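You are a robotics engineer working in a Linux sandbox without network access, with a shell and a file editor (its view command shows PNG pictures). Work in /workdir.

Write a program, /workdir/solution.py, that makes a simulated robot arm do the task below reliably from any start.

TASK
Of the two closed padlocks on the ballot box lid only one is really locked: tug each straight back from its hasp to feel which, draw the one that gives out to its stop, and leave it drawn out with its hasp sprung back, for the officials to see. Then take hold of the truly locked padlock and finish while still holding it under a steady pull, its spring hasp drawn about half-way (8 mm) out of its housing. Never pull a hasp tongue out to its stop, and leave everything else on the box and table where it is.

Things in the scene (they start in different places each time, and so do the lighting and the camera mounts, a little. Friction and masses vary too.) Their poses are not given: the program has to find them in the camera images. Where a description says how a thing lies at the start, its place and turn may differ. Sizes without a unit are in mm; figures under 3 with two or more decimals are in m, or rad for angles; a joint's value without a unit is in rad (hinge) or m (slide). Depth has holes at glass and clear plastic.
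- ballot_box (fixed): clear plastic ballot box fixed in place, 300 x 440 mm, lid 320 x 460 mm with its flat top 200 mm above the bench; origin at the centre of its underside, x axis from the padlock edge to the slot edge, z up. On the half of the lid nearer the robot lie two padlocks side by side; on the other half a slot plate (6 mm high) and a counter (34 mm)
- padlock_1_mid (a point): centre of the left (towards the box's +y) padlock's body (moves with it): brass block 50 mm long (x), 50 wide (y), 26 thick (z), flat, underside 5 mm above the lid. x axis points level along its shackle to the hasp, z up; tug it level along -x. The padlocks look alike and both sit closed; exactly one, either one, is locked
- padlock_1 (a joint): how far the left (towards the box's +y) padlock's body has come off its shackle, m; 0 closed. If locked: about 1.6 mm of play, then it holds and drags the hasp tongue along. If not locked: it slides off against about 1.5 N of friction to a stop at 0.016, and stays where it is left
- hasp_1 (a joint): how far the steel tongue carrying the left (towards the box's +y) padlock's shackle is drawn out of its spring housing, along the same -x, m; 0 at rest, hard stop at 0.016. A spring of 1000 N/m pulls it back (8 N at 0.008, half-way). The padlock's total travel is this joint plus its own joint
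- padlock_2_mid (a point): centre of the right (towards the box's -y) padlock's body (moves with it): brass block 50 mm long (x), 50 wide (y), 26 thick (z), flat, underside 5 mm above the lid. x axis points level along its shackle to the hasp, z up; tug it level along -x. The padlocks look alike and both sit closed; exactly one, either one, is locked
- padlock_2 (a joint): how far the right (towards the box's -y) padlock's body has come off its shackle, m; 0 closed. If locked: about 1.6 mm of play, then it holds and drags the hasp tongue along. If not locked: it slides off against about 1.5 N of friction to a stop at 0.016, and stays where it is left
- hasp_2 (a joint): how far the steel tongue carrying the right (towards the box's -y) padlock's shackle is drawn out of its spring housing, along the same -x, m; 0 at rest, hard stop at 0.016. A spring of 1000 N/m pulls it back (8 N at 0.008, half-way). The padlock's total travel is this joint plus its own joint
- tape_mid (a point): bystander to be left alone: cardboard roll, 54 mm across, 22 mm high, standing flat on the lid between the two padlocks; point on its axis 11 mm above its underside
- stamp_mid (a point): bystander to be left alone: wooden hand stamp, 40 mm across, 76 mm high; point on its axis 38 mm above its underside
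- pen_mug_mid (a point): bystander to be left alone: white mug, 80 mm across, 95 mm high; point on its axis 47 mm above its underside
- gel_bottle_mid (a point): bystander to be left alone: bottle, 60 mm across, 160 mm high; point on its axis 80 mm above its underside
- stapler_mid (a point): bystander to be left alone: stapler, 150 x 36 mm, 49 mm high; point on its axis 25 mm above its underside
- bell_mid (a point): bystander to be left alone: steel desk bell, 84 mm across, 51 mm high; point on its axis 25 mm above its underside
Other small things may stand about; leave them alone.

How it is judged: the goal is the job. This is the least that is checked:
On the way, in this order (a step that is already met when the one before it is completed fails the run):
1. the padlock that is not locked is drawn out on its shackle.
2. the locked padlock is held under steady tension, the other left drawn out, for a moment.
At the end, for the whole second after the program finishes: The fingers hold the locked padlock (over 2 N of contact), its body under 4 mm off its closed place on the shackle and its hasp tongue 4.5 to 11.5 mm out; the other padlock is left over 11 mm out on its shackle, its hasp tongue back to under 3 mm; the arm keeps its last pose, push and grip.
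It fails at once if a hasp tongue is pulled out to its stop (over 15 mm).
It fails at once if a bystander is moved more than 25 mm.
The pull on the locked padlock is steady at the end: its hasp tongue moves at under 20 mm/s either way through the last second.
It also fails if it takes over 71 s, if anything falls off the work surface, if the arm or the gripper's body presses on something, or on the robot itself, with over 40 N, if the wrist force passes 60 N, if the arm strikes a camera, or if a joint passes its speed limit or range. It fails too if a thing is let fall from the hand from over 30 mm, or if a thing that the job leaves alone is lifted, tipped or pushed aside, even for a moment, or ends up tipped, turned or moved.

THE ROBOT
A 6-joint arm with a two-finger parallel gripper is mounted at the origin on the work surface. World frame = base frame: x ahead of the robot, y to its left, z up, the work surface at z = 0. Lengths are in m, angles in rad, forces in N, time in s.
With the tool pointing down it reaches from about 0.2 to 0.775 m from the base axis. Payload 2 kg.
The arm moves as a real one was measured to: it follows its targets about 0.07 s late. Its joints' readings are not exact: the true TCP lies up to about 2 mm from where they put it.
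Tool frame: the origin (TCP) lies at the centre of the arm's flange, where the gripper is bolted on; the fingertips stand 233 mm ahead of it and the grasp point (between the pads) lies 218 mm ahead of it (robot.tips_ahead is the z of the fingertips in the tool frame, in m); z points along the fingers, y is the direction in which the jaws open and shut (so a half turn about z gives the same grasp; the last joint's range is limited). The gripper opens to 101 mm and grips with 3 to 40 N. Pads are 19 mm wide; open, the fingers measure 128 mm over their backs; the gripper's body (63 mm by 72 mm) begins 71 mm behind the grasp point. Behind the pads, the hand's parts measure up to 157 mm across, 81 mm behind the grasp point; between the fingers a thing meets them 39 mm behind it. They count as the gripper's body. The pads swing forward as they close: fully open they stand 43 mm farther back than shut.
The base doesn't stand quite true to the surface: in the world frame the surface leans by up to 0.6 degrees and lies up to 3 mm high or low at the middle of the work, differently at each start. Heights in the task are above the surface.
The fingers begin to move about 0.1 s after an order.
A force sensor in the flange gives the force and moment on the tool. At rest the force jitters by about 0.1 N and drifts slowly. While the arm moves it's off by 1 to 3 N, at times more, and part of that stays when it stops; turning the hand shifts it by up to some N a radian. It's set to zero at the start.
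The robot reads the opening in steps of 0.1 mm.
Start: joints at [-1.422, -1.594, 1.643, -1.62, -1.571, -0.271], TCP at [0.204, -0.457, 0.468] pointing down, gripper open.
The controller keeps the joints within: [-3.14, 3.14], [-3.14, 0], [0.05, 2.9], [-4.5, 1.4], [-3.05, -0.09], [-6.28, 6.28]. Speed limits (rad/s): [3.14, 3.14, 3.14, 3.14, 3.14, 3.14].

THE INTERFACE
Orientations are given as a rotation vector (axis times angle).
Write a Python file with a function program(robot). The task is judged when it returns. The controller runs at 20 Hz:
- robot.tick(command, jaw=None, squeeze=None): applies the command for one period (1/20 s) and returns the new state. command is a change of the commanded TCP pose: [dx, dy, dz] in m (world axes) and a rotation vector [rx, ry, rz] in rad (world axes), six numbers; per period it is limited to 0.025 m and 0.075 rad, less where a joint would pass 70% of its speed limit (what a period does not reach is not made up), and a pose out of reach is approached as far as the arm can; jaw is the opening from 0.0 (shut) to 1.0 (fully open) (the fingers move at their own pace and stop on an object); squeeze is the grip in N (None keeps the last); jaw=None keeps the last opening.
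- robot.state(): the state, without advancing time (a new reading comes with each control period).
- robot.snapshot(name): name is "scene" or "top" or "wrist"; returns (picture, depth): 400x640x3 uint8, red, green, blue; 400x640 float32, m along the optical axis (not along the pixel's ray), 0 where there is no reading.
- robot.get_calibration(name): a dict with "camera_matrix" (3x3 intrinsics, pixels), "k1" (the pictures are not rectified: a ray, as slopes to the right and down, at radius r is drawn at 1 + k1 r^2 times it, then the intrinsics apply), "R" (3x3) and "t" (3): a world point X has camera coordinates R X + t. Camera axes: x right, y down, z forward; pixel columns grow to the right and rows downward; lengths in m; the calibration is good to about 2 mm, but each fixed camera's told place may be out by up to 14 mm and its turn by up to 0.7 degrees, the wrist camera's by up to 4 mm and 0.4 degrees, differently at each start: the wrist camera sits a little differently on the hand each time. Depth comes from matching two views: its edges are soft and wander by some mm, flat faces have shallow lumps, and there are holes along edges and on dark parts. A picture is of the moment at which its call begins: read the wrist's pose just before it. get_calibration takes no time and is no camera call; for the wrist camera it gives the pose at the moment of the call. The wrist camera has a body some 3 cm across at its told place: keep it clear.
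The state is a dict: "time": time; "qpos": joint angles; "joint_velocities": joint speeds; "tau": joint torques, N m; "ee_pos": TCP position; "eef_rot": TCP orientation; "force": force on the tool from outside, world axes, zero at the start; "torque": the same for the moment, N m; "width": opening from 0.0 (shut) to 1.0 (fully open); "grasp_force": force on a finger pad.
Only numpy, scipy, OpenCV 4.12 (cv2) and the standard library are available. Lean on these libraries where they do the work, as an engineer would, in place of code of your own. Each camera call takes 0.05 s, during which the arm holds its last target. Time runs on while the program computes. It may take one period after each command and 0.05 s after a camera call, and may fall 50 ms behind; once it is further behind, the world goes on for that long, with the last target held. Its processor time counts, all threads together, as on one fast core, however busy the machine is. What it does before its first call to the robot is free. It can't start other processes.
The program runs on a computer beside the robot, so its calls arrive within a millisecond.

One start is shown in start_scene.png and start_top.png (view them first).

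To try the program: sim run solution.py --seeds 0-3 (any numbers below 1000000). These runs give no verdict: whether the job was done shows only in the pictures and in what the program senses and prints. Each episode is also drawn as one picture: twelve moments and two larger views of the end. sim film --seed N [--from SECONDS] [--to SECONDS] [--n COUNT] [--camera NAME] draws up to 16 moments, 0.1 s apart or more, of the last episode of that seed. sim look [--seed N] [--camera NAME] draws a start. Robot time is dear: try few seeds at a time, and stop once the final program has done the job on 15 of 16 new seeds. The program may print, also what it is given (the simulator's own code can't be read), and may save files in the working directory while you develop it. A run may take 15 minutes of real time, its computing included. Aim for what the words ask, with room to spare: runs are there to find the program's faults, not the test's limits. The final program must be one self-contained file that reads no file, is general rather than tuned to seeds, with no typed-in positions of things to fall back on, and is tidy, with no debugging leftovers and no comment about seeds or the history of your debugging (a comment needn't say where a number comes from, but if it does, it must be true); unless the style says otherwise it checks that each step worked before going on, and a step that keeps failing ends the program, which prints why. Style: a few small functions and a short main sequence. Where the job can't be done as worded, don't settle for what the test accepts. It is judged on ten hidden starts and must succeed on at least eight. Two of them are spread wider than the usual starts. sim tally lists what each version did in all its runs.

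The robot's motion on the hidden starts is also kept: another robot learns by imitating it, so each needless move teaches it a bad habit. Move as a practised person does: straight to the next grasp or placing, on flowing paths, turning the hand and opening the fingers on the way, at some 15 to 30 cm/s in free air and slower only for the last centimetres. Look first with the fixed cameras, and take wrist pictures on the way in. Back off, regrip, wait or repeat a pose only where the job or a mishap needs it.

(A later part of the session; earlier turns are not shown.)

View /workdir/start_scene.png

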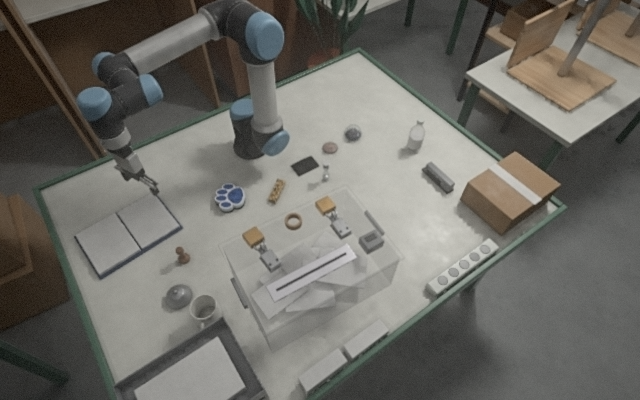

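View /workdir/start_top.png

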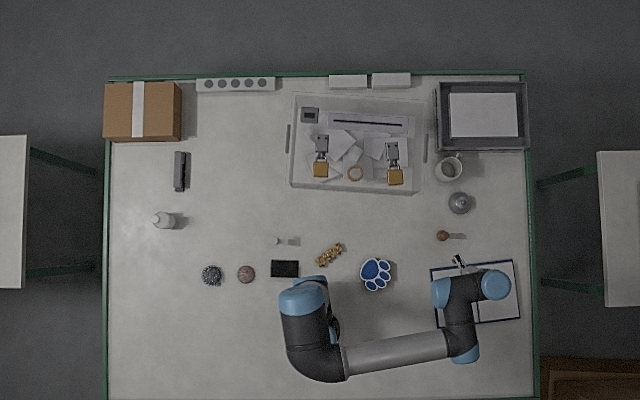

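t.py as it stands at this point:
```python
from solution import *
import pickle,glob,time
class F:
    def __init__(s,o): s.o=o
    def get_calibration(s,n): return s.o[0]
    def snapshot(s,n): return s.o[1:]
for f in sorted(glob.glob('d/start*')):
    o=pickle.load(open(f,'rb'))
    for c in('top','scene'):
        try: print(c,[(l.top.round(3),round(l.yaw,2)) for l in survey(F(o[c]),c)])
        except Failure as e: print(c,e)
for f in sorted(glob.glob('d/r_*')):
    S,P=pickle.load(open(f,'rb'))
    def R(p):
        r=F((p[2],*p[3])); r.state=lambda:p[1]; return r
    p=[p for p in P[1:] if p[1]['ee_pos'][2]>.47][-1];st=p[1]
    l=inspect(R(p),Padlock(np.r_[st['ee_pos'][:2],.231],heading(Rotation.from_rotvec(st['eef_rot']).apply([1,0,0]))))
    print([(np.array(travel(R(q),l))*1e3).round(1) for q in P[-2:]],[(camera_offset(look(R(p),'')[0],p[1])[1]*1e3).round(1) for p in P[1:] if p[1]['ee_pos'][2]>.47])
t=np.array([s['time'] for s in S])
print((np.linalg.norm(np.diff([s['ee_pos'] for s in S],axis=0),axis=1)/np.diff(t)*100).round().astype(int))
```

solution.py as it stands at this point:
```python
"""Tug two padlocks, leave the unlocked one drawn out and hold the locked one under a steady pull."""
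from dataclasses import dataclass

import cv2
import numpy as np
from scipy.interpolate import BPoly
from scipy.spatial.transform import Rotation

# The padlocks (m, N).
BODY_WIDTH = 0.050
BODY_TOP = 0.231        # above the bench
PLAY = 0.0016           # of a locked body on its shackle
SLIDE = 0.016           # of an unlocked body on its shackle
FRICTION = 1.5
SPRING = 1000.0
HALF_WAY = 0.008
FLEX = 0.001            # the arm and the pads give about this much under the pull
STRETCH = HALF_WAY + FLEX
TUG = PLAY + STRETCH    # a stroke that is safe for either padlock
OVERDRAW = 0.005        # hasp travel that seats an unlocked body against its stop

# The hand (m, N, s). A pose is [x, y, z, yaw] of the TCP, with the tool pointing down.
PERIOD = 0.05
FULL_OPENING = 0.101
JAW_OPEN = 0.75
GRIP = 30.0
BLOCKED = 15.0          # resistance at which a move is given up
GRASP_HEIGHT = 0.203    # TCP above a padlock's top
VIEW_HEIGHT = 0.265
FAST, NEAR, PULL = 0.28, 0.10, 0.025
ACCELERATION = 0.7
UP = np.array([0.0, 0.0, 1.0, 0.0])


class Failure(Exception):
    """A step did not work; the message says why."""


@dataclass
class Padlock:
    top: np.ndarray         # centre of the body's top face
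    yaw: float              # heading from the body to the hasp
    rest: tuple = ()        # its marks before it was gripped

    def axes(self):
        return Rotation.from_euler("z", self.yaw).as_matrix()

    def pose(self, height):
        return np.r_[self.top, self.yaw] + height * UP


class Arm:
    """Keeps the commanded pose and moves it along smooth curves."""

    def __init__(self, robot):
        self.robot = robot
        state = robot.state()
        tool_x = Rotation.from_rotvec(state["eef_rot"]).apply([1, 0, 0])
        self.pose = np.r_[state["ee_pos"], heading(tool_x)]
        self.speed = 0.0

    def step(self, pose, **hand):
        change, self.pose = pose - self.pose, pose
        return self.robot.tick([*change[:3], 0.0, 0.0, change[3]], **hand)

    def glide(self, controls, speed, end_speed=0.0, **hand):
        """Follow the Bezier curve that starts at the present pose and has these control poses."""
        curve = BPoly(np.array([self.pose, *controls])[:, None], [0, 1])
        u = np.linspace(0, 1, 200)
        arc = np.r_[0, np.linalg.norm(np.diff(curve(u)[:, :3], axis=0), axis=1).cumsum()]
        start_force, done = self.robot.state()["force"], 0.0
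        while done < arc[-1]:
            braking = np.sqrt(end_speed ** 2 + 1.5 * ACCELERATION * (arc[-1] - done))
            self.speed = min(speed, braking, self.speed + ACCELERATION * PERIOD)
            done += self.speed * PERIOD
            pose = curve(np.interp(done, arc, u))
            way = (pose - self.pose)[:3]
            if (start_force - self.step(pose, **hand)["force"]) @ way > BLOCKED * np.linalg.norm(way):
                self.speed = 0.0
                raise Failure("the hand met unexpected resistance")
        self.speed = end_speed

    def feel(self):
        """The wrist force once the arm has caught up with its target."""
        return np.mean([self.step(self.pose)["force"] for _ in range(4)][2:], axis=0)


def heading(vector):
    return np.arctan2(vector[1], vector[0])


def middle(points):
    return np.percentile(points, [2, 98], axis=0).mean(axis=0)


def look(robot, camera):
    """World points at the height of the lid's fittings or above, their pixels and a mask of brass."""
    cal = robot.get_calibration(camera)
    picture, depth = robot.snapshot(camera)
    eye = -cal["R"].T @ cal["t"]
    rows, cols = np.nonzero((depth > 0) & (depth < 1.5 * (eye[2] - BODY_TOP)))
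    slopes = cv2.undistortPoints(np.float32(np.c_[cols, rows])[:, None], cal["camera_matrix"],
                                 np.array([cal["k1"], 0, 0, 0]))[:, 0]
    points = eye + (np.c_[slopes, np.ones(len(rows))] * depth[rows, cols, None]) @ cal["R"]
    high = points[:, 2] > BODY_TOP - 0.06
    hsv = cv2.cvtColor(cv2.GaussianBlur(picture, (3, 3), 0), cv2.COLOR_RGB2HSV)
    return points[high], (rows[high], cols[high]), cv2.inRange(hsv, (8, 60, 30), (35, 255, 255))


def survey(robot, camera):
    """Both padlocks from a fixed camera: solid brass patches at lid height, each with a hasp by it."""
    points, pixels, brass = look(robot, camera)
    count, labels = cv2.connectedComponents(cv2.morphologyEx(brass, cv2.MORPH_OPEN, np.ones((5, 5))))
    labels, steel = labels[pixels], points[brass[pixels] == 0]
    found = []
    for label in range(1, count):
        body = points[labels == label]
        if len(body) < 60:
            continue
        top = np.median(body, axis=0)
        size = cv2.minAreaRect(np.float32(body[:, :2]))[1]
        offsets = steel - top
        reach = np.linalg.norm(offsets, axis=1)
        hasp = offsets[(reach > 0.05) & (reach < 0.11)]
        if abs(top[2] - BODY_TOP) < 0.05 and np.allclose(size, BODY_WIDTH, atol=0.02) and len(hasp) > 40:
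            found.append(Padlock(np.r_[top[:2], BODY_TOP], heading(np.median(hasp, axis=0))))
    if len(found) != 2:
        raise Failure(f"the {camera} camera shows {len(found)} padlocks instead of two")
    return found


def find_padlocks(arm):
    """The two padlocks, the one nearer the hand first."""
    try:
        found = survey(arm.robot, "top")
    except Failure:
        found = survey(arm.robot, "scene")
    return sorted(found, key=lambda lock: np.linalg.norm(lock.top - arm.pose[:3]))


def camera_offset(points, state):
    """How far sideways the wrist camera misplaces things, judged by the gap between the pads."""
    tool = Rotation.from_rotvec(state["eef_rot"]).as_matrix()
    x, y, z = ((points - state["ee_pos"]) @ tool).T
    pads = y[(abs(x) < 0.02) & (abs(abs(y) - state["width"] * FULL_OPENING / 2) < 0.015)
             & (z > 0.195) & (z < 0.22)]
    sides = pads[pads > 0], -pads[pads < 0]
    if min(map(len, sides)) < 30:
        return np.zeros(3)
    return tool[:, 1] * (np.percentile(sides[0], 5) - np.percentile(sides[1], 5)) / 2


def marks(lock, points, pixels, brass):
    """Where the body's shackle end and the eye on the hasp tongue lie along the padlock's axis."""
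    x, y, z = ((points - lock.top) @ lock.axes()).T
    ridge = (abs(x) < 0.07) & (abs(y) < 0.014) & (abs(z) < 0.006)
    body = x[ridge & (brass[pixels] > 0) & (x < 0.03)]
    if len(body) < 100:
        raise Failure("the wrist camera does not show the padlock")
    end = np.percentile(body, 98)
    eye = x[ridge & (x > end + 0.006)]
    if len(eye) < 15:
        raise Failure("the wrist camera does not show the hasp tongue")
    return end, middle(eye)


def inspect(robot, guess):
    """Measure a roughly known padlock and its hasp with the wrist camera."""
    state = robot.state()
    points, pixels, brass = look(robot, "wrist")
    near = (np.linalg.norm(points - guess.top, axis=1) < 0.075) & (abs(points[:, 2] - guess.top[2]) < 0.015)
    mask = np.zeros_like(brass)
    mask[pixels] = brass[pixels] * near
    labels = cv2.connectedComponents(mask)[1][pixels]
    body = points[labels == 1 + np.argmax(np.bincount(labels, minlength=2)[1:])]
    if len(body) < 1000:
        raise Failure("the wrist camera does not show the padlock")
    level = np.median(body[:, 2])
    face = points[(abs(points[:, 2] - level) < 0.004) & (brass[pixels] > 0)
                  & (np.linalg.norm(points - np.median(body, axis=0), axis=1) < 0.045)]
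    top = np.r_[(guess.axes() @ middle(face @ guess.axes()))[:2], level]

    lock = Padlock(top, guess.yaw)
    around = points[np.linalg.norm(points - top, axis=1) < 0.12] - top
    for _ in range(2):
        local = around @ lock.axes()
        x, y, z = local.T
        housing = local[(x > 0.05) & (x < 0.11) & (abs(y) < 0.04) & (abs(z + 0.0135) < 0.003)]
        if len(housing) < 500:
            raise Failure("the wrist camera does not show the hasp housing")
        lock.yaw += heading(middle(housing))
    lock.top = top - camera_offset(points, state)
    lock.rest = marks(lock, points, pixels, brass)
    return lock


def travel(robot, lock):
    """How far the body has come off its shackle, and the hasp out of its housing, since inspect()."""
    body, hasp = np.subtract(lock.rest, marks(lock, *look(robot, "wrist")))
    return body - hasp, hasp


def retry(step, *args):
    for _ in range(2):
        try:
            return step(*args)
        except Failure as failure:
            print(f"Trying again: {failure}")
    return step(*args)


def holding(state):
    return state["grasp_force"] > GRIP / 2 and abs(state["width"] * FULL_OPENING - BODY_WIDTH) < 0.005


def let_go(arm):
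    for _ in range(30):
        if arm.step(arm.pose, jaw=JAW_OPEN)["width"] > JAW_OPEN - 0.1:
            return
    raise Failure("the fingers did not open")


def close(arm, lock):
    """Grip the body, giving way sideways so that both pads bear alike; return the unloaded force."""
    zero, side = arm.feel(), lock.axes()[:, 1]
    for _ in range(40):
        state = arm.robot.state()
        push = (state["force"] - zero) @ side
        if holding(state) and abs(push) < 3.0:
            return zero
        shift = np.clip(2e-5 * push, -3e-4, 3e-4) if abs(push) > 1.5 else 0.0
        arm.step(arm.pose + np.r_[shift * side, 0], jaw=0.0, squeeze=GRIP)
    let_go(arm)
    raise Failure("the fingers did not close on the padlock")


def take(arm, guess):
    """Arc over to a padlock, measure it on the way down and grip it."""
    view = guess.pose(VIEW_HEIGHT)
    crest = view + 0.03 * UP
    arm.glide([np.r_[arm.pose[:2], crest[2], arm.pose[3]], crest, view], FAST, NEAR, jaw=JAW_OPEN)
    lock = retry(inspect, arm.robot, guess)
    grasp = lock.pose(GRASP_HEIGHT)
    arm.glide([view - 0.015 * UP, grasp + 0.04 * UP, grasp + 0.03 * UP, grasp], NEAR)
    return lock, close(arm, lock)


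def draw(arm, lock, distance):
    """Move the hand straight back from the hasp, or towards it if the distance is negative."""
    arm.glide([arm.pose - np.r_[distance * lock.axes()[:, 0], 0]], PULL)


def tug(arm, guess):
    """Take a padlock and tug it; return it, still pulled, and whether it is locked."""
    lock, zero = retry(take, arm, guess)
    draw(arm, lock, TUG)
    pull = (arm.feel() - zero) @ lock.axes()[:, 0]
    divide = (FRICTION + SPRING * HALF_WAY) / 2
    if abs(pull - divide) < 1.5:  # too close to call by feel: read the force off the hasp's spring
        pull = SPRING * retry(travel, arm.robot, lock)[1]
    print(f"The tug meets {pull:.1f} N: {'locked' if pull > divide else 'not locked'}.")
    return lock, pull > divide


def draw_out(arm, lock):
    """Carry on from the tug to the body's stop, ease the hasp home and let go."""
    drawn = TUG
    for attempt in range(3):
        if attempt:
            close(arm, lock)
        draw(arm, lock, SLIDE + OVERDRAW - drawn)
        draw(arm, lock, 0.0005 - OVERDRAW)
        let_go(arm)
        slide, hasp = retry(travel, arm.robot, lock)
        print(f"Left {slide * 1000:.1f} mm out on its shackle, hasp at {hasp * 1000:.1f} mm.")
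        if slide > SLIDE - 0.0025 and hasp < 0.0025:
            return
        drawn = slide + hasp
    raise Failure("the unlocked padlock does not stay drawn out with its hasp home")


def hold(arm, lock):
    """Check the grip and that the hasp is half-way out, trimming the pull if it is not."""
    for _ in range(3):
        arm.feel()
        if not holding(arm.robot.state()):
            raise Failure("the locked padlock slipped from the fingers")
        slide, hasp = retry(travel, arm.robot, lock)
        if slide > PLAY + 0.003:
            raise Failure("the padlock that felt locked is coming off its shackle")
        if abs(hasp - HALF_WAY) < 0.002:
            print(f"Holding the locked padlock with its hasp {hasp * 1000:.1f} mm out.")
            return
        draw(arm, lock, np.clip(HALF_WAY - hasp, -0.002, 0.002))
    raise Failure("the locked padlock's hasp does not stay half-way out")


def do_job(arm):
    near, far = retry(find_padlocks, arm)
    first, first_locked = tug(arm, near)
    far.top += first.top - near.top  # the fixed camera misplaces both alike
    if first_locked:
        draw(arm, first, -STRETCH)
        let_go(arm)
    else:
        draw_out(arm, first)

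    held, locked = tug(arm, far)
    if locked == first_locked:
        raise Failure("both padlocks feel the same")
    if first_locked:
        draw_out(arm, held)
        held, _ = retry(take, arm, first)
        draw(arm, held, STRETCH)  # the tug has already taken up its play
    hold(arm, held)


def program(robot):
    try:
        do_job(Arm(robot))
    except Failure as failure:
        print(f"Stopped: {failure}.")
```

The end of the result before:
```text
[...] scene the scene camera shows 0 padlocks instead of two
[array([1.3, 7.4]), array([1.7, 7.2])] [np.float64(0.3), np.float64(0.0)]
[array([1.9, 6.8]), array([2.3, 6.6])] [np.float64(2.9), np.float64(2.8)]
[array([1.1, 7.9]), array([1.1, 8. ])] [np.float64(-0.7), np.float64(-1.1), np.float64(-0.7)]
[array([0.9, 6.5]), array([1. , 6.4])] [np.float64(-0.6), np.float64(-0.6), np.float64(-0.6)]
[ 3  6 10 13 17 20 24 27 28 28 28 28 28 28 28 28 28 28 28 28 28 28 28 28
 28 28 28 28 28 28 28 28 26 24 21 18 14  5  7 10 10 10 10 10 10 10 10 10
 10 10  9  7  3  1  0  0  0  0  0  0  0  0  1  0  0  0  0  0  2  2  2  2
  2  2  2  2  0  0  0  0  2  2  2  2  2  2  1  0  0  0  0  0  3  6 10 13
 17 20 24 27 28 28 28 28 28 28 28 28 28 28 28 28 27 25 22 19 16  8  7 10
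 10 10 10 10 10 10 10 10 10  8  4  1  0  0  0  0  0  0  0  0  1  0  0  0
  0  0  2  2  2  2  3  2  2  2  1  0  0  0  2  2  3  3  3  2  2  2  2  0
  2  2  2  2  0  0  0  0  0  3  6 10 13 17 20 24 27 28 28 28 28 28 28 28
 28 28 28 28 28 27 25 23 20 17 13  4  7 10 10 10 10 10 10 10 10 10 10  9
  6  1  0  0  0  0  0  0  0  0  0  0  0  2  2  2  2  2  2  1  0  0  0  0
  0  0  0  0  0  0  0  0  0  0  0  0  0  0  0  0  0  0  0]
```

```bash
cd /workdir; sed 's/^        if len(body) < 60:/        len(body) and camera=="scene" and print("   n",len(body))\n&/; s/^        if abs(top\[2\] - BODY_TOP)/        print("   ",top.round(3),np.round(size,3),len(hasp))\n&/' solution.py > sol2.py; sed 's/from solution/from sol2/' t.py | head -11 > t2.py; python3 t2.py
```

```text
    [ 0.531 -0.111  0.233] [0.054 0.05 ] 231
    [0.492 0.145 0.233] [0.049 0.051] 245
top [(array([ 0.531, -0.111,  0.231]), np.float64(0.26)), (array([0.492, 0.145, 0.231]), np.float64(0.22))]
   n 1
   n 7
   n 179
    [0.484 0.139 0.252] [0.051 0.049] 261
   n 221
    [ 0.525 -0.114  0.25 ] [0.051 0.049] 260
scene [(array([0.484, 0.139, 0.231]), np.float64(0.21)), (array([ 0.525, -0.114,  0.231]), np.float64(0.25))]
    [0.545 0.14  0.241] [0.052 0.051] 209
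    [ 0.439 -0.088  0.235] [0.049 0.051] 275
top [(array([0.545, 0.14 , 0.231]), np.float64(-0.56)), (array([ 0.439, -0.088,  0.231]), np.float64(-0.52))]
   n 1
   n 196
    [0.531 0.146 0.226] [0.049 0.059] 216
   n 193
    [ 0.423 -0.081  0.22 ] [0.047 0.083] 255
scene the scene camera shows 1 padlocks instead of two
    [0.515 0.033 0.221] [0.046 0.054] 207
    [0.502 0.293 0.226] [0.048 0.051] 220
top [(array([0.515, 0.033, 0.231]), np.float64(0.06)), (array([0.502, 0.293, 0.231]), np.float64(-0.0))]
   n 35
   n 169
    [0.525 0.269 0.22 ] [0.049 0.059] 242
   n 222
    [0.538 0.005 0.223] [0.057 0.051] 256
scene [(array([0.525, 0.269, 0.231]), np.float64(-0.02)), (array([0.538, 0.005, 0.231]), np.float64(0.07))]
    [0.492 0.083 0.241] [0.049 0.049] 219
    [ 0.433 -0.174  0.245] [0.05  0.051] 235
top [(array([0.492, 0.083, 0.231]), np.float64(-0.34)), (array([ 0.433, -0.174,  0.231]), np.float64(-0.22))]
   n 7
   n 169
    [0.503 0.089 0.217] [0.05  0.073] 221
   n 222
    [ 0.445 -0.167  0.222] [0.049 0.065] 242
scene the scene camera shows 1 padlocks instead of two
    [ 0.509 -0.031  0.225] [0.052 0.05 ] 239
    [0.438 0.209 0.217] [0.049 0.053] 241
top [(array([ 0.509, -0.031,  0.231]), np.float64(0.3)), (array([0.438, 0.209, 0.231]), np.float64(0.15))]
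   n 2
   n 173
    [0.44  0.198 0.241] [0.047 0.045] 244
   n 209
    [ 0.514 -0.039  0.24 ] [0.05 0.05] 264
scene [(array([0.44 , 0.198, 0.231]), np.float64(0.22)), (array([ 0.514, -0.039,  0.231]), np.float64(0.32))]
    [0.578 0.221 0.214] [0.052 0.051] 236
    [ 0.503 -0.004  0.218] [0.051 0.051] 264
top [(array([0.578, 0.221, 0.231]), np.float64(-0.45)), (array([ 0.503, -0.004,  0.231]), np.float64(-0.35))]
   n 4
   n 2
   n 199
    [0.575 0.214 0.224] [0.047 0.085] 214
   n 213
    [ 0.505 -0.014  0.225] [0.048 0.078] 270
scene the scene camera shows 0 padlocks instead of two
```

```bash
cd /workdir; sed -i 's/size = cv2.minAreaRect.*/spread = np.median(np.linalg.norm(body - top, axis=1)) \/ BODY_WIDTH/; s/np.allclose(size, BODY_WIDTH, atol=0.02)/0.25 < spread < 0.55/' solution.py; python3 t.py | head -12; sim run solution.py --seeds 100-107
```

```text
top [(array([ 0.531, -0.111,  0.231]), np.float64(0.26)), (array([0.492, 0.145, 0.231]), np.float64(0.22))]
scene [(array([0.484, 0.139, 0.231]), np.float64(0.21)), (array([ 0.525, -0.114,  0.231]), np.float64(0.25))]
top [(array([0.545, 0.14 , 0.231]), np.float64(-0.56)), (array([ 0.439, -0.088,  0.231]), np.float64(-0.52))]
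scene [(array([0.531, 0.146, 0.231]), np.float64(-0.56)), (array([ 0.423, -0.081,  0.231]), np.float64(-0.53))]
top [(array([0.515, 0.033, 0.231]), np.float64(0.06)), (array([0.502, 0.293, 0.231]), np.float64(-0.0))]
scene [(array([0.525, 0.269, 0.231]), np.float64(-0.02)), (array([0.538, 0.005, 0.231]), np.float64(0.07))]
top [(array([0.492, 0.083, 0.231]), np.float64(-0.34)), (array([ 0.433, -0.174,  0.231]), np.float64(-0.22))]
scene [(array([0.503, 0.089, 0.231]), np.float64(-0.39)), (array([ 0.445, -0.167,  0.231]), np.float64(-0.26))]
top [(array([ 0.509, -0.031,  0.231]), np.float64(0.3)), (array([0.438, 0.209, 0.231]), np.float64(0.15))]
scene [(array([0.44 , 0.198, 0.231]), np.float64(0.22)), (array([ 0.514, -0.039,  0.231]), np.float64(0.32))]
top [(array([0.578, 0.221, 0.231]), np.float64(-0.45)), (array([ 0.503, -0.004,  0.231]), np.float64(-0.35))]
scene [(array([0.575, 0.214, 0.231]), np.float64(-0.51)), (array([ 0.505, -0.014,  0.231]), np.float64(-0.41))]
seed 100: ran (13.65 s)
  peaks (forces smoothed over 0.04 s; joint_speed as a share of its limit): {'wrist_N': 10.89, 'joint_speed': 0.19}
  printed:
    The tug meets 8.7 N: locked.
    The tug meets 1.5 N: not locked.
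    Left 15.7 mm out on its shackle, hasp at 0.0 mm.
    Holding the locked padlock with its hasp 7.3 mm out.
seed 101: ran (13.05 s)
  peaks (forces smoothed over 0.04 s; joint_speed as a share of its limit): {'wrist_N': 8.34, 'joint_speed': 0.23}
  printed:
    The tug meets 8.4 N: locked.
    The tug meets 0.7 N: not locked.
    Left 16.1 mm out on its shackle, hasp at -0.1 mm.
    Holding the locked padlock with its hasp 7.7 mm out.
seed 102: ran (13.45 s)
  peaks (forces smoothed over 0.04 s; joint_speed as a share of its limit): {'wrist_N': 8.42, 'joint_speed': 0.2}
  printed:
    The tug meets 8.6 N: locked.
    The tug meets 1.7 N: not locked.
    Left 16.0 mm out on its shackle, hasp at 0.2 mm.
    Holding the locked padlock with its hasp 7.9 mm out.
seed 103: ran (9.4 s)
  peaks (forces smoothed over 0.04 s; joint_speed as a share of its limit): {'wrist_N': 8.13, 'joint_speed': 0.21}
  printed:
    The tug meets 1.7 N: not locked.
    Left 16.5 mm out on its shackle, hasp at -1.0 mm.
    The tug meets 8.3 N: locked.
    Holding the locked padlock with its hasp 8.0 mm out.
seed 104: ran (13.45 s)
  peaks (forces smoothed over 0.04 s; joint_speed as a share of its limit): {'wrist_N': 7.91, 'joint_speed': 0.21}
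  printed:
    The tug meets 8.1 N: locked.
    The tug meets 2.2 N: not locked.
    Left 15.5 mm out on its shackle, hasp at 0.4 mm.
    Holding the locked padlock with its hasp 8.0 mm out.
seed 105: ran (14.3 s)
  peaks (forces smoothed over 0.04 s; joint_speed as a share of its limit): {'wrist_N': 8.6, 'joint_speed': 0.25}
  printed:
    The tug meets 8.4 N: locked.
    The tug meets 1.9 N: not locked.
    Left 16.6 mm out on its shackle, hasp at -0.7 mm.
    Holding the locked padlock with its hasp 7.3 mm out.
seed 106: ran (13.05 s)
  peaks (forces smoothed over 0.04 s; joint_speed as a share of its limit): {'wrist_N': 8.44, 'joint_speed': 0.18}
  printed:
    The tug meets 8.2 N: locked.
    The tug meets 1.5 N: not locked.
    Left 15.3 mm out on its shackle, hasp at 0.3 mm.
    Holding the locked padlock with its hasp 7.4 mm out.
seed 107: ran (9.45 s)
  peaks (forces smoothed over 0.04 s; joint_speed as a share of its limit): {'wrist_N': 8.3, 'joint_speed': 0.18}
  printed:
    The tug meets 2.6 N: not locked.
    Left 15.1 mm out on its shackle, hasp at 0.5 mm.
    The tug meets 8.4 N: locked.
    Holding the locked padlock with its hasp 8.3 mm out.
seed 100 drawn, picture: /workdir/pics/film_22_100.png
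seed 101 drawn, picture: /workdir/pics/film_22_101.png
seed 102 drawn, picture: /workdir/pics/film_22_102.png
seed 103 drawn, picture: /workdir/pics/film_22_103.png
seed 104 drawn, picture: /workdir/pics/film_22_104.png
seed 105 drawn, picture: /workdir/pics/film_22_105.png
seed 106 drawn, picture: /workdir/pics/film_22_106.png
seed 107 drawn, picture: /workdir/pics/film_22_107.png
8 run
```

```bash
cd /workdir; sim run solution.py --seeds 108-115 | grep -v drawn,; sim tally; python3 - <<'E'
import cv2,glob,numpy as np
t=[]
for s in range(100,116):
    im=cv2.imread(glob.glob(f'pics/film_*_{s}.png')[0])
    t.append(np.hstack([cv2.resize(im[675:1035,220:500],(210,270)),cv2.resize(im[770:950,790:990],(300,270),interpolation=cv2.INTER_CUBIC)]))
cv2.imwrite('a.png',np.vstack([np.hstack(t[i:i+4]) for i in range(0,16,4)]))
E
cat solution.py
```

View /workdir/a.png

```text
seed 108: ran (9.9 s)
  peaks (forces smoothed over 0.04 s; joint_speed as a share of its limit): {'wrist_N': 7.92, 'joint_speed': 0.25}
  printed:
    The tug meets 2.2 N: not locked.
    Left 15.8 mm out on its shackle, hasp at 0.2 mm.
    The tug meets 8.1 N: locked.
    Holding the locked padlock with its hasp 8.4 mm out.
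seed 109: ran (14.05 s)
  peaks (forces smoothed over 0.04 s; joint_speed as a share of its limit): {'wrist_N': 15.71, 'joint_speed': 0.23}
  printed:
    The tug meets 7.6 N: locked.
    The tug meets 2.2 N: not locked.
    Left 15.2 mm out on its shackle, hasp at 0.3 mm.
    Holding the locked padlock with its hasp 7.5 mm out.
seed 110: ran (13.7 s)
  peaks (forces smoothed over 0.04 s; joint_speed as a share of its limit): {'wrist_N': 9.15, 'joint_speed': 0.22}
  printed:
    The tug meets 7.5 N: locked.
    The tug meets 2.1 N: not locked.
    Left 16.5 mm out on its shackle, hasp at 0.2 mm.
    Holding the locked padlock with its hasp 7.5 mm out.
seed 111: ran (9.3 s)
  peaks (forces smoothed over 0.04 s; joint_speed as a share of its limit): {'wrist_N': 8.11, 'joint_speed': 0.19}
  printed:
    The tug meets 1.7 N: not locked.
    Left 15.5 mm out on its shackle, hasp at 0.5 mm.
    The tug meets 7.8 N: locked.
    Holding the locked padlock with its hasp 7.6 mm out.
seed 112: ran (14.3 s)
  peaks (forces smoothed over 0.04 s; joint_speed as a share of its limit): {'wrist_N': 10.07, 'joint_speed': 0.23}
  printed:
    The tug meets 8.2 N: locked.
    The tug meets 1.9 N: not locked.
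    Left 15.7 mm out on its shackle, hasp at 0.3 mm.
    Holding the locked padlock with its hasp 7.5 mm out.
seed 113: ran (13.35 s)
  peaks (forces smoothed over 0.04 s; joint_speed as a share of its limit): {'wrist_N': 8.25, 'joint_speed': 0.22}
  printed:
    The tug meets 8.0 N: locked.
    The tug meets 2.3 N: not locked.
    Left 15.7 mm out on its shackle, hasp at -0.1 mm.
    Holding the locked padlock with its hasp 7.4 mm out.
seed 114: ran (13.15 s)
  peaks (forces smoothed over 0.04 s; joint_speed as a share of its limit): {'wrist_N': 8.46, 'joint_speed': 0.2}
  printed:
    The tug meets 8.3 N: locked.
    The tug meets 1.9 N: not locked.
    Left 16.0 mm out on its shackle, hasp at 0.1 mm.
    Holding the locked padlock with its hasp 8.2 mm out.
seed 115: ran (13.25 s)
  peaks (forces smoothed over 0.04 s; joint_speed as a share of its limit): {'wrist_N': 8.69, 'joint_speed': 0.19}
  printed:
    The tug meets 7.9 N: locked.
    The tug meets 2.0 N: not locked.
    Left 15.7 mm out on its shackle, hasp at 0.4 mm.
    Holding the locked padlock with its hasp 8.5 mm out.
8 run
version 1, probe.py: 6 runs, on seeds 0-5; peak wrist force 0 N, highest fall 0 mm, largest shift of a thing to be left alone 0 mm
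version 2, probe.py: 2 runs, on seeds 0-1; peak wrist force 1 N, highest fall 0 mm, largest shift of a thing to be left alone 0 mm
version 3, dev.py: 2 runs, on seeds 0-1; peak wrist force 10 N, highest fall 0 mm, largest shift of a thing to be left alone 16 mm
version 4, dev.py: 4 runs, on seeds 0-3; peak wrist force 9 N, highest fall 0 mm, largest shift of a thing to be left alone 16 mm
version 5, solution.py as it stands: 16 runs, on seeds 100-115; peak wrist force 16 N, highest fall 0 mm, largest shift of a thing to be left alone 16 mm
"""Tug two padlocks, leave the unlocked one drawn out and hold the locked one under a steady pull."""
from dataclasses import dataclass

import cv2
import numpy as np
from scipy.interpolate import BPoly
from scipy.spatial.transform import Rotation

# The padlocks (m, N).
BODY_WIDTH = 0.050
BODY_TOP = 0.231        # above the bench
PLAY = 0.0016           # of a locked body on its shackle
SLIDE = 0.016           # of an unlocked body on its shackle
FRICTION = 1.5
SPRING = 1000.0
HALF_WAY = 0.008
FLEX = 0.001            # the arm and the pads give about this much under the pull
STRETCH = HALF_WAY + FLEX
TUG = PLAY + STRETCH    # a stroke that is safe for either padlock
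OVERDRAW = 0.005        # hasp travel that seats an unlocked body against its stop

# The hand (m, N, s). A pose is [x, y, z, yaw] of the TCP, with the tool pointing down.
PERIOD = 0.05
FULL_OPENING = 0.101
JAW_OPEN = 0.75
GRIP = 30.0
BLOCKED = 15.0          # resistance at which a move is given up
GRASP_HEIGHT = 0.203    # TCP above a padlock's top
VIEW_HEIGHT = 0.265
FAST, NEAR, PULL = 0.28, 0.10, 0.025
ACCELERATION = 0.7
UP = np.array([0.0, 0.0, 1.0, 0.0])


class Failure(Exception):
    """A step did not work; the message says why."""


@dataclass
class Padlock:
    top: np.ndarray         # centre of the body's top face
    yaw: float              # heading from the body to the hasp
    rest: tuple = ()        # its marks before it was gripped

    def axes(self):
        return Rotation.from_euler("z", self.yaw).as_matrix()

    def pose(self, height):
        return np.r_[self.top, self.yaw] + height * UP


class Arm:
    """Keeps the commanded pose and moves it along smooth curves."""

    def __init__(self, robot):
        self.robot = robot
        state = robot.state()
        tool_x = Rotation.from_rotvec(state["eef_rot"]).apply([1, 0, 0])
        self.pose = np.r_[state["ee_pos"], heading(tool_x)]
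        self.speed = 0.0

    def step(self, pose, **hand):
        change, self.pose = pose - self.pose, pose
        return self.robot.tick([*change[:3], 0.0, 0.0, change[3]], **hand)

    def glide(self, controls, speed, end_speed=0.0, **hand):
        """Follow the Bezier curve that starts at the present pose and has these control poses."""
        curve = BPoly(np.array([self.pose, *controls])[:, None], [0, 1])
        u = np.linspace(0, 1, 200)
        arc = np.r_[0, np.linalg.norm(np.diff(curve(u)[:, :3], axis=0), axis=1).cumsum()]
        start_force, done = self.robot.state()["force"], 0.0
        while done < arc[-1]:
            braking = np.sqrt(end_speed ** 2 + 1.5 * ACCELERATION * (arc[-1] - done))
            self.speed = min(speed, braking, self.speed + ACCELERATION * PERIOD)
            done += self.speed * PERIOD
            pose = curve(np.interp(done, arc, u))
            way = (pose - self.pose)[:3]
            if (start_force - self.step(pose, **hand)["force"]) @ way > BLOCKED * np.linalg.norm(way):
                self.speed = 0.0
                raise Failure("the hand met unexpected resistance")
        self.speed = end_speed

    def feel(self):
        """The wrist force once the arm has caught up with its target."""
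        return np.mean([self.step(self.pose)["force"] for _ in range(4)][2:], axis=0)


def heading(vector):
    return np.arctan2(vector[1], vector[0])


def middle(points):
    return np.percentile(points, [2, 98], axis=0).mean(axis=0)


def look(robot, camera):
    """World points at the height of the lid's fittings or above, their pixels and a mask of brass."""
    cal = robot.get_calibration(camera)
    picture, depth = robot.snapshot(camera)
    eye = -cal["R"].T @ cal["t"]
    rows, cols = np.nonzero((depth > 0) & (depth < 1.5 * (eye[2] - BODY_TOP)))
    slopes = cv2.undistortPoints(np.float32(np.c_[cols, rows])[:, None], cal["camera_matrix"],
                                 np.array([cal["k1"], 0, 0, 0]))[:, 0]
    points = eye + (np.c_[slopes, np.ones(len(rows))] * depth[rows, cols, None]) @ cal["R"]
    high = points[:, 2] > BODY_TOP - 0.06
    hsv = cv2.cvtColor(cv2.GaussianBlur(picture, (3, 3), 0), cv2.COLOR_RGB2HSV)
    return points[high], (rows[high], cols[high]), cv2.inRange(hsv, (8, 60, 30), (35, 255, 255))


def survey(robot, camera):
    """Both padlocks from a fixed camera: solid brass patches at lid height, each with a hasp by it."""
    points, pixels, brass = look(robot, camera)
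    count, labels = cv2.connectedComponents(cv2.morphologyEx(brass, cv2.MORPH_OPEN, np.ones((5, 5))))
    labels, steel = labels[pixels], points[brass[pixels] == 0]
    found = []
    for label in range(1, count):
        body = points[labels == label]
        if len(body) < 60:
            continue
        top = np.median(body, axis=0)
        spread = np.median(np.linalg.norm(body - top, axis=1)) / BODY_WIDTH
        offsets = steel - top
        reach = np.linalg.norm(offsets, axis=1)
        hasp = offsets[(reach > 0.05) & (reach < 0.11)]
        if abs(top[2] - BODY_TOP) < 0.05 and 0.25 < spread < 0.55 and len(hasp) > 40:
            found.append(Padlock(np.r_[top[:2], BODY_TOP], heading(np.median(hasp, axis=0))))
    if len(found) != 2:
        raise Failure(f"the {camera} camera shows {len(found)} padlocks instead of two")
    return found


def find_padlocks(arm):
    """The two padlocks, the one nearer the hand first."""
    try:
        found = survey(arm.robot, "top")
    except Failure:
        found = survey(arm.robot, "scene")
    return sorted(found, key=lambda lock: np.linalg.norm(lock.top - arm.pose[:3]))


def camera_offset(points, state):
    """How far sideways the wrist camera misplaces things, judged by the gap between the pads."""
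    tool = Rotation.from_rotvec(state["eef_rot"]).as_matrix()
    x, y, z = ((points - state["ee_pos"]) @ tool).T
    pads = y[(abs(x) < 0.02) & (abs(abs(y) - state["width"] * FULL_OPENING / 2) < 0.015)
             & (z > 0.195) & (z < 0.22)]
    sides = pads[pads > 0], -pads[pads < 0]
    if min(map(len, sides)) < 30:
        return np.zeros(3)
    return tool[:, 1] * (np.percentile(sides[0], 5) - np.percentile(sides[1], 5)) / 2


def marks(lock, points, pixels, brass):
    """Where the body's shackle end and the eye on the hasp tongue lie along the padlock's axis."""
    x, y, z = ((points - lock.top) @ lock.axes()).T
    ridge = (abs(x) < 0.07) & (abs(y) < 0.014) & (abs(z) < 0.006)
    body = x[ridge & (brass[pixels] > 0) & (x < 0.03)]
    if len(body) < 100:
        raise Failure("the wrist camera does not show the padlock")
    end = np.percentile(body, 98)
    eye = x[ridge & (x > end + 0.006)]
    if len(eye) < 15:
        raise Failure("the wrist camera does not show the hasp tongue")
    return end, middle(eye)


def inspect(robot, guess):
    """Measure a roughly known padlock and its hasp with the wrist camera."""
    state = robot.state()
    points, pixels, brass = look(robot, "wrist")
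    near = (np.linalg.norm(points - guess.top, axis=1) < 0.075) & (abs(points[:, 2] - guess.top[2]) < 0.015)
    mask = np.zeros_like(brass)
    mask[pixels] = brass[pixels] * near
    labels = cv2.connectedComponents(mask)[1][pixels]
    body = points[labels == 1 + np.argmax(np.bincount(labels, minlength=2)[1:])]
    if len(body) < 1000:
        raise Failure("the wrist camera does not show the padlock")
    level = np.median(body[:, 2])
    face = points[(abs(points[:, 2] - level) < 0.004) & (brass[pixels] > 0)
                  & (np.linalg.norm(points - np.median(body, axis=0), axis=1) < 0.045)]
    top = np.r_[(guess.axes() @ middle(face @ guess.axes()))[:2], level]

    lock = Padlock(top, guess.yaw)
    around = points[np.linalg.norm(points - top, axis=1) < 0.12] - top
    for _ in range(2):
        local = around @ lock.axes()
        x, y, z = local.T
        housing = local[(x > 0.05) & (x < 0.11) & (abs(y) < 0.04) & (abs(z + 0.0135) < 0.003)]
        if len(housing) < 500:
            raise Failure("the wrist camera does not show the hasp housing")
        lock.yaw += heading(middle(housing))
    lock.top = top - camera_offset(points, state)
    lock.rest = marks(lock, points, pixels, brass)
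    return lock


def travel(robot, lock):
    """How far the body has come off its shackle, and the hasp out of its housing, since inspect()."""
    body, hasp = np.subtract(lock.rest, marks(lock, *look(robot, "wrist")))
    return body - hasp, hasp


def retry(step, *args):
    for _ in range(2):
        try:
            return step(*args)
        except Failure as failure:
            print(f"Trying again: {failure}")
    return step(*args)


def holding(state):
    return state["grasp_force"] > GRIP / 2 and abs(state["width"] * FULL_OPENING - BODY_WIDTH) < 0.005


def let_go(arm):
    for _ in range(30):
        if arm.step(arm.pose, jaw=JAW_OPEN)["width"] > JAW_OPEN - 0.1:
            return
    raise Failure("the fingers did not open")


def close(arm, lock):
    """Grip the body, giving way sideways so that both pads bear alike; return the unloaded force."""
    zero, side = arm.feel(), lock.axes()[:, 1]
    for _ in range(40):
        state = arm.robot.state()
        push = (state["force"] - zero) @ side
        if holding(state) and abs(push) < 3.0:
            return zero
        shift = np.clip(2e-5 * push, -3e-4, 3e-4) if abs(push) > 1.5 else 0.0
        arm.step(arm.pose + np.r_[shift * side, 0], jaw=0.0, squeeze=GRIP)
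    let_go(arm)
    raise Failure("the fingers did not close on the padlock")


def take(arm, guess):
    """Arc over to a padlock, measure it on the way down and grip it."""
    view = guess.pose(VIEW_HEIGHT)
    crest = view + 0.03 * UP
    arm.glide([np.r_[arm.pose[:2], crest[2], arm.pose[3]], crest, view], FAST, NEAR, jaw=JAW_OPEN)
    lock = retry(inspect, arm.robot, guess)
    grasp = lock.pose(GRASP_HEIGHT)
    arm.glide([view - 0.015 * UP, grasp + 0.04 * UP, grasp + 0.03 * UP, grasp], NEAR)
    return lock, close(arm, lock)


def draw(arm, lock, distance):
    """Move the hand straight back from the hasp, or towards it if the distance is negative."""
    arm.glide([arm.pose - np.r_[distance * lock.axes()[:, 0], 0]], PULL)


def tug(arm, guess):
    """Take a padlock and tug it; return it, still pulled, and whether it is locked."""
    lock, zero = retry(take, arm, guess)
    draw(arm, lock, TUG)
    pull = (arm.feel() - zero) @ lock.axes()[:, 0]
    divide = (FRICTION + SPRING * HALF_WAY) / 2
    if abs(pull - divide) < 1.5:  # too close to call by feel: read the force off the hasp's spring
        pull = SPRING * retry(travel, arm.robot, lock)[1]
    print(f"The tug meets {pull:.1f} N: {'locked' if pull > divide else 'not locked'}.")
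    return lock, pull > divide


def draw_out(arm, lock):
    """Carry on from the tug to the body's stop, ease the hasp home and let go."""
    drawn = TUG
    for attempt in range(3):
        if attempt:
            close(arm, lock)
        draw(arm, lock, SLIDE + OVERDRAW - drawn)
        draw(arm, lock, 0.0005 - OVERDRAW)
        let_go(arm)
        slide, hasp = retry(travel, arm.robot, lock)
        print(f"Left {slide * 1000:.1f} mm out on its shackle, hasp at {hasp * 1000:.1f} mm.")
        if slide > SLIDE - 0.0025 and hasp < 0.0025:
            return
        drawn = slide + hasp
    raise Failure("the unlocked padlock does not stay drawn out with its hasp home")


def hold(arm, lock):
    """Check the grip and that the hasp is half-way out, trimming the pull if it is not."""
    for _ in range(3):
        arm.feel()
        if not holding(arm.robot.state()):
            raise Failure("the locked padlock slipped from the fingers")
        slide, hasp = retry(travel, arm.robot, lock)
        if slide > PLAY + 0.003:
            raise Failure("the padlock that felt locked is coming off its shackle")
        if abs(hasp - HALF_WAY) < 0.002:
            print(f"Holding the locked padlock with its hasp {hasp * 1000:.1f} mm out.")
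            return
        draw(arm, lock, np.clip(HALF_WAY - hasp, -0.002, 0.002))
    raise Failure("the locked padlock's hasp does not stay half-way out")


def do_job(arm):
    near, far = retry(find_padlocks, arm)
    first, first_locked = tug(arm, near)
    far.top += first.top - near.top  # the fixed camera misplaces both alike
    if first_locked:
        draw(arm, first, -STRETCH)
        let_go(arm)
    else:
        draw_out(arm, first)

    held, locked = tug(arm, far)
    if locked == first_locked:
        raise Failure("both padlocks feel the same")
    if first_locked:
        draw_out(arm, held)
        held, _ = retry(take, arm, first)
        draw(arm, held, STRETCH)  # the tug has already taken up its play
    hold(arm, held)


def program(robot):
    try:
        do_job(Arm(robot))
    except Failure as failure:
        print(f"Stopped: {failure}.")
```

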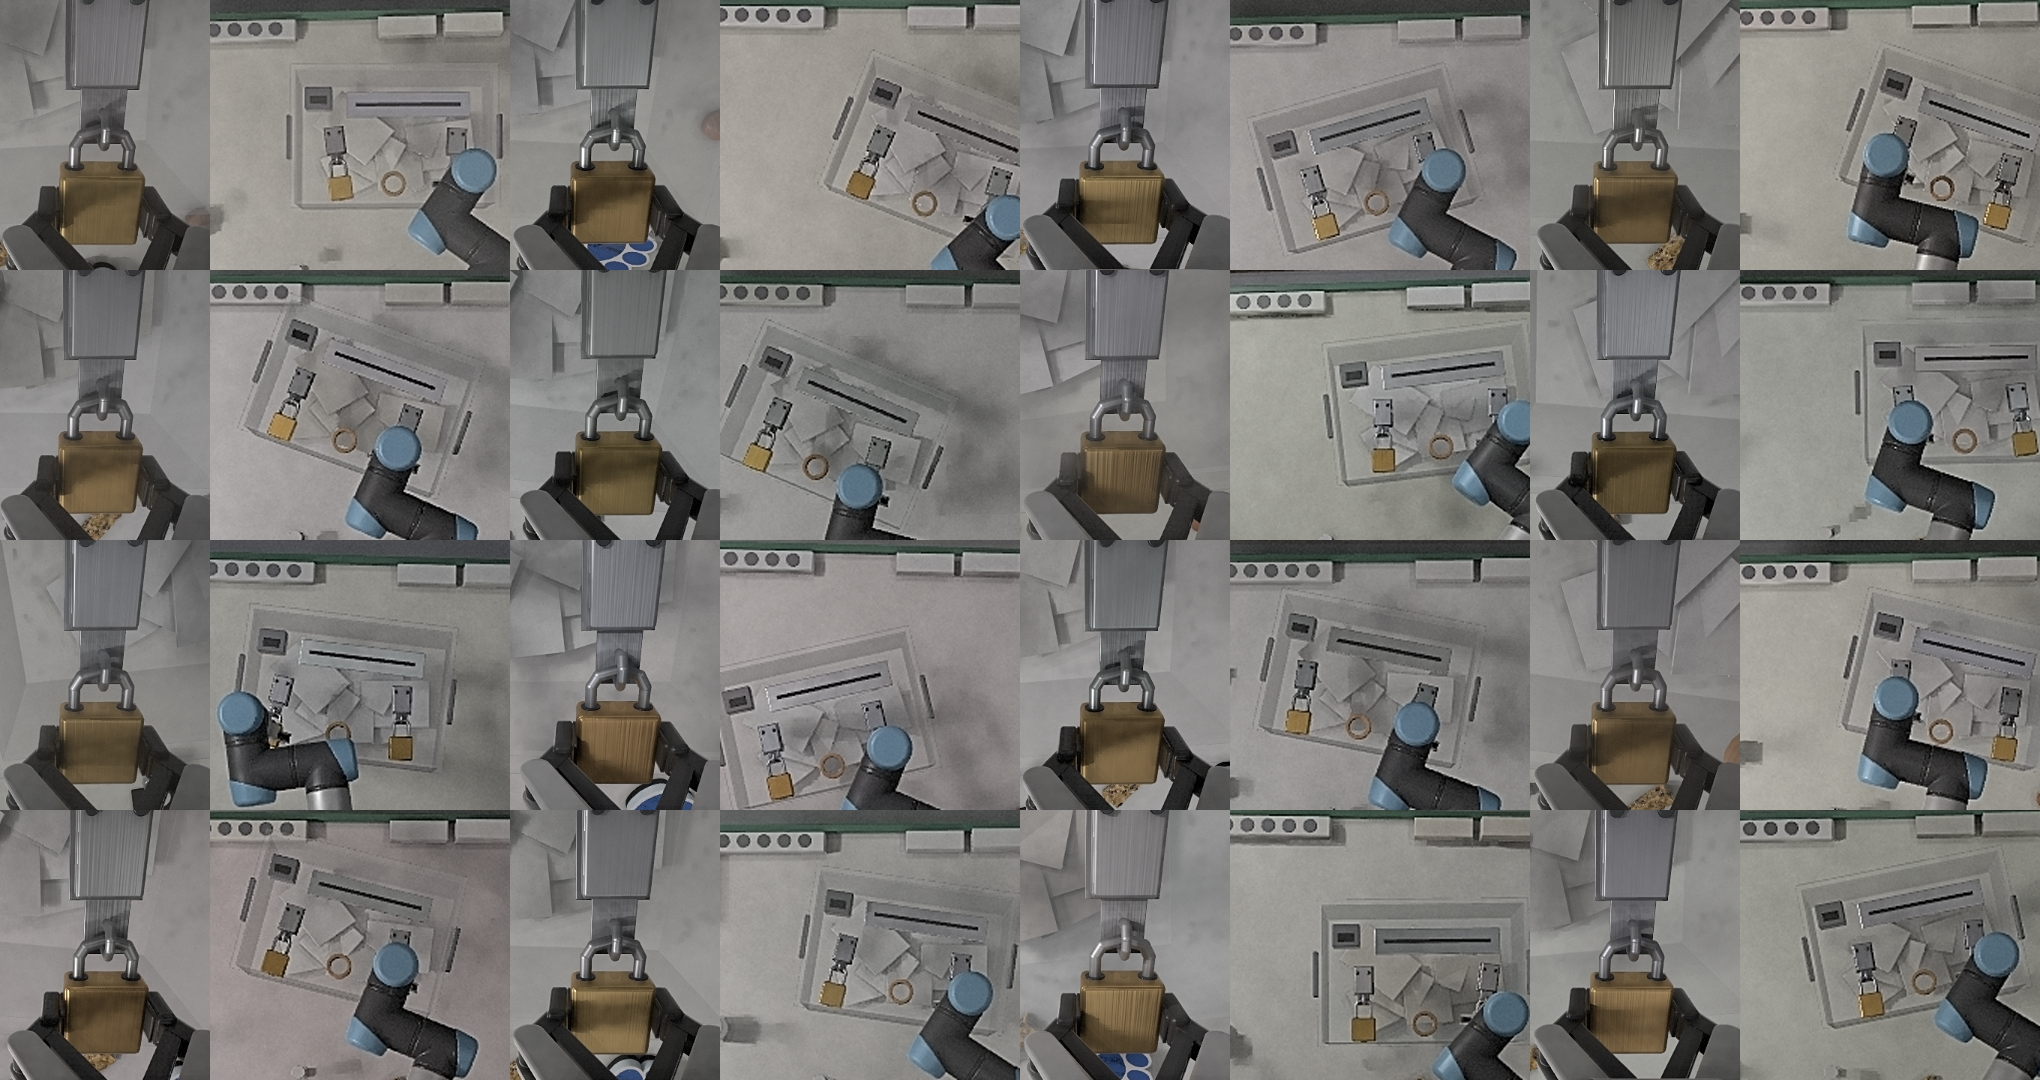

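```bash
cd /workdir; cat > diff.py <<'E'

_p = program
def program(robot):
    a=[robot.snapshot(c)[0] for c in ('top','scene')]
    _p(robot)
    b=[robot.snapshot(c)[0] for c in ('top','scene')]
    cv2.imwrite('a.png',cv2.resize(np.vstack([np.hstack([y,cv2.convertScaleAbs(cv2.absdiff(x,y),alpha=3)]) for x,y in zip(a,b)])[...,::-1],None,fx=1.5,fy=1.5))
E
sed 's/^SLIDE = 0.016/SLIDE = 0.007/' solution.py > short.py; sim run short.py --seeds 1-1; cat solution.py diff.py > dev.py; sim run dev.py --seeds 109-109; sim tally | tail -3
```

View /workdir/a.png

```text
seed 1: ran (9.9 s)
  peaks (forces smoothed over 0.04 s; joint_speed as a share of its limit): {'wrist_N': 7.7, 'joint_speed': 0.22}
  printed:
    The tug meets 1.7 N: not locked.
    Left 7.0 mm out on its shackle, hasp at -0.6 mm.
    The tug meets 8.4 N: locked.
    Holding the locked padlock with its hasp 7.8 mm out.
seed 1 drawn, picture: /workdir/pics/film_31_1.png
1 run
seed 109: ran (14.3 s, 0.05 s of it while the program computed)
  peaks (forces smoothed over 0.04 s; joint_speed as a share of its limit): {'wrist_N': 14.83, 'joint_speed': 0.23}
  printed:
    The tug meets 6.9 N: locked.
    The tug meets 2.1 N: not locked.
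    Left 15.5 mm out on its shackle, hasp at 0.3 mm.
    Holding the locked padlock with its hasp 7.8 mm out.
seed 109 drawn, picture: /workdir/pics/film_32_109.png
1 run
version 5, solution.py as it stands: 16 runs, on seeds 100-115; peak wrist force 16 N, highest fall 0 mm, largest shift of a thing to be left alone 16 mm
version 6, short.py: 1 runs, on seeds 1; peak wrist force 8 N, highest fall 0 mm, largest shift of a thing to be left alone 9 mm
version 7, dev.py: 1 runs, on seeds 109; peak wrist force 15 N, highest fall 0 mm, largest shift of a thing to be left alone 16 mm
```

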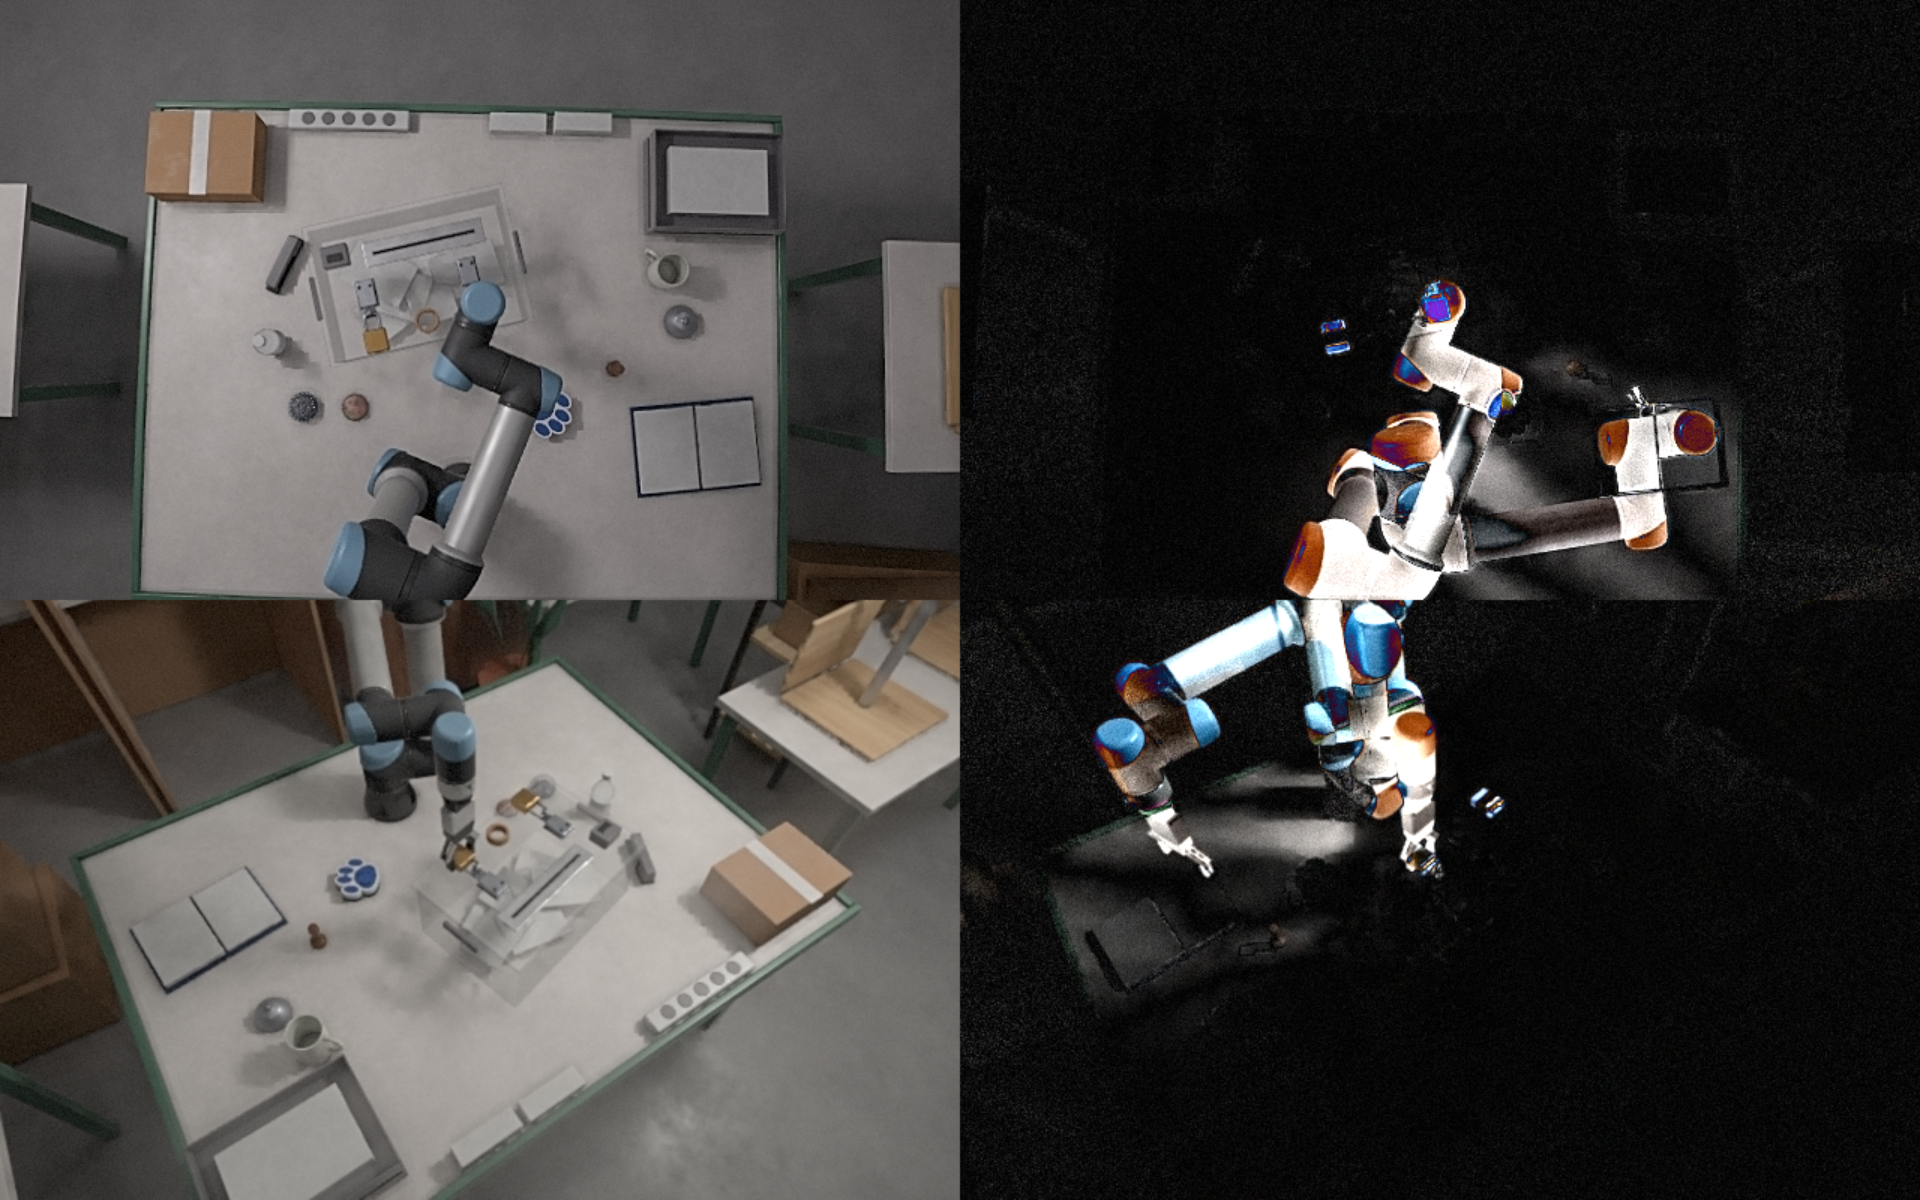

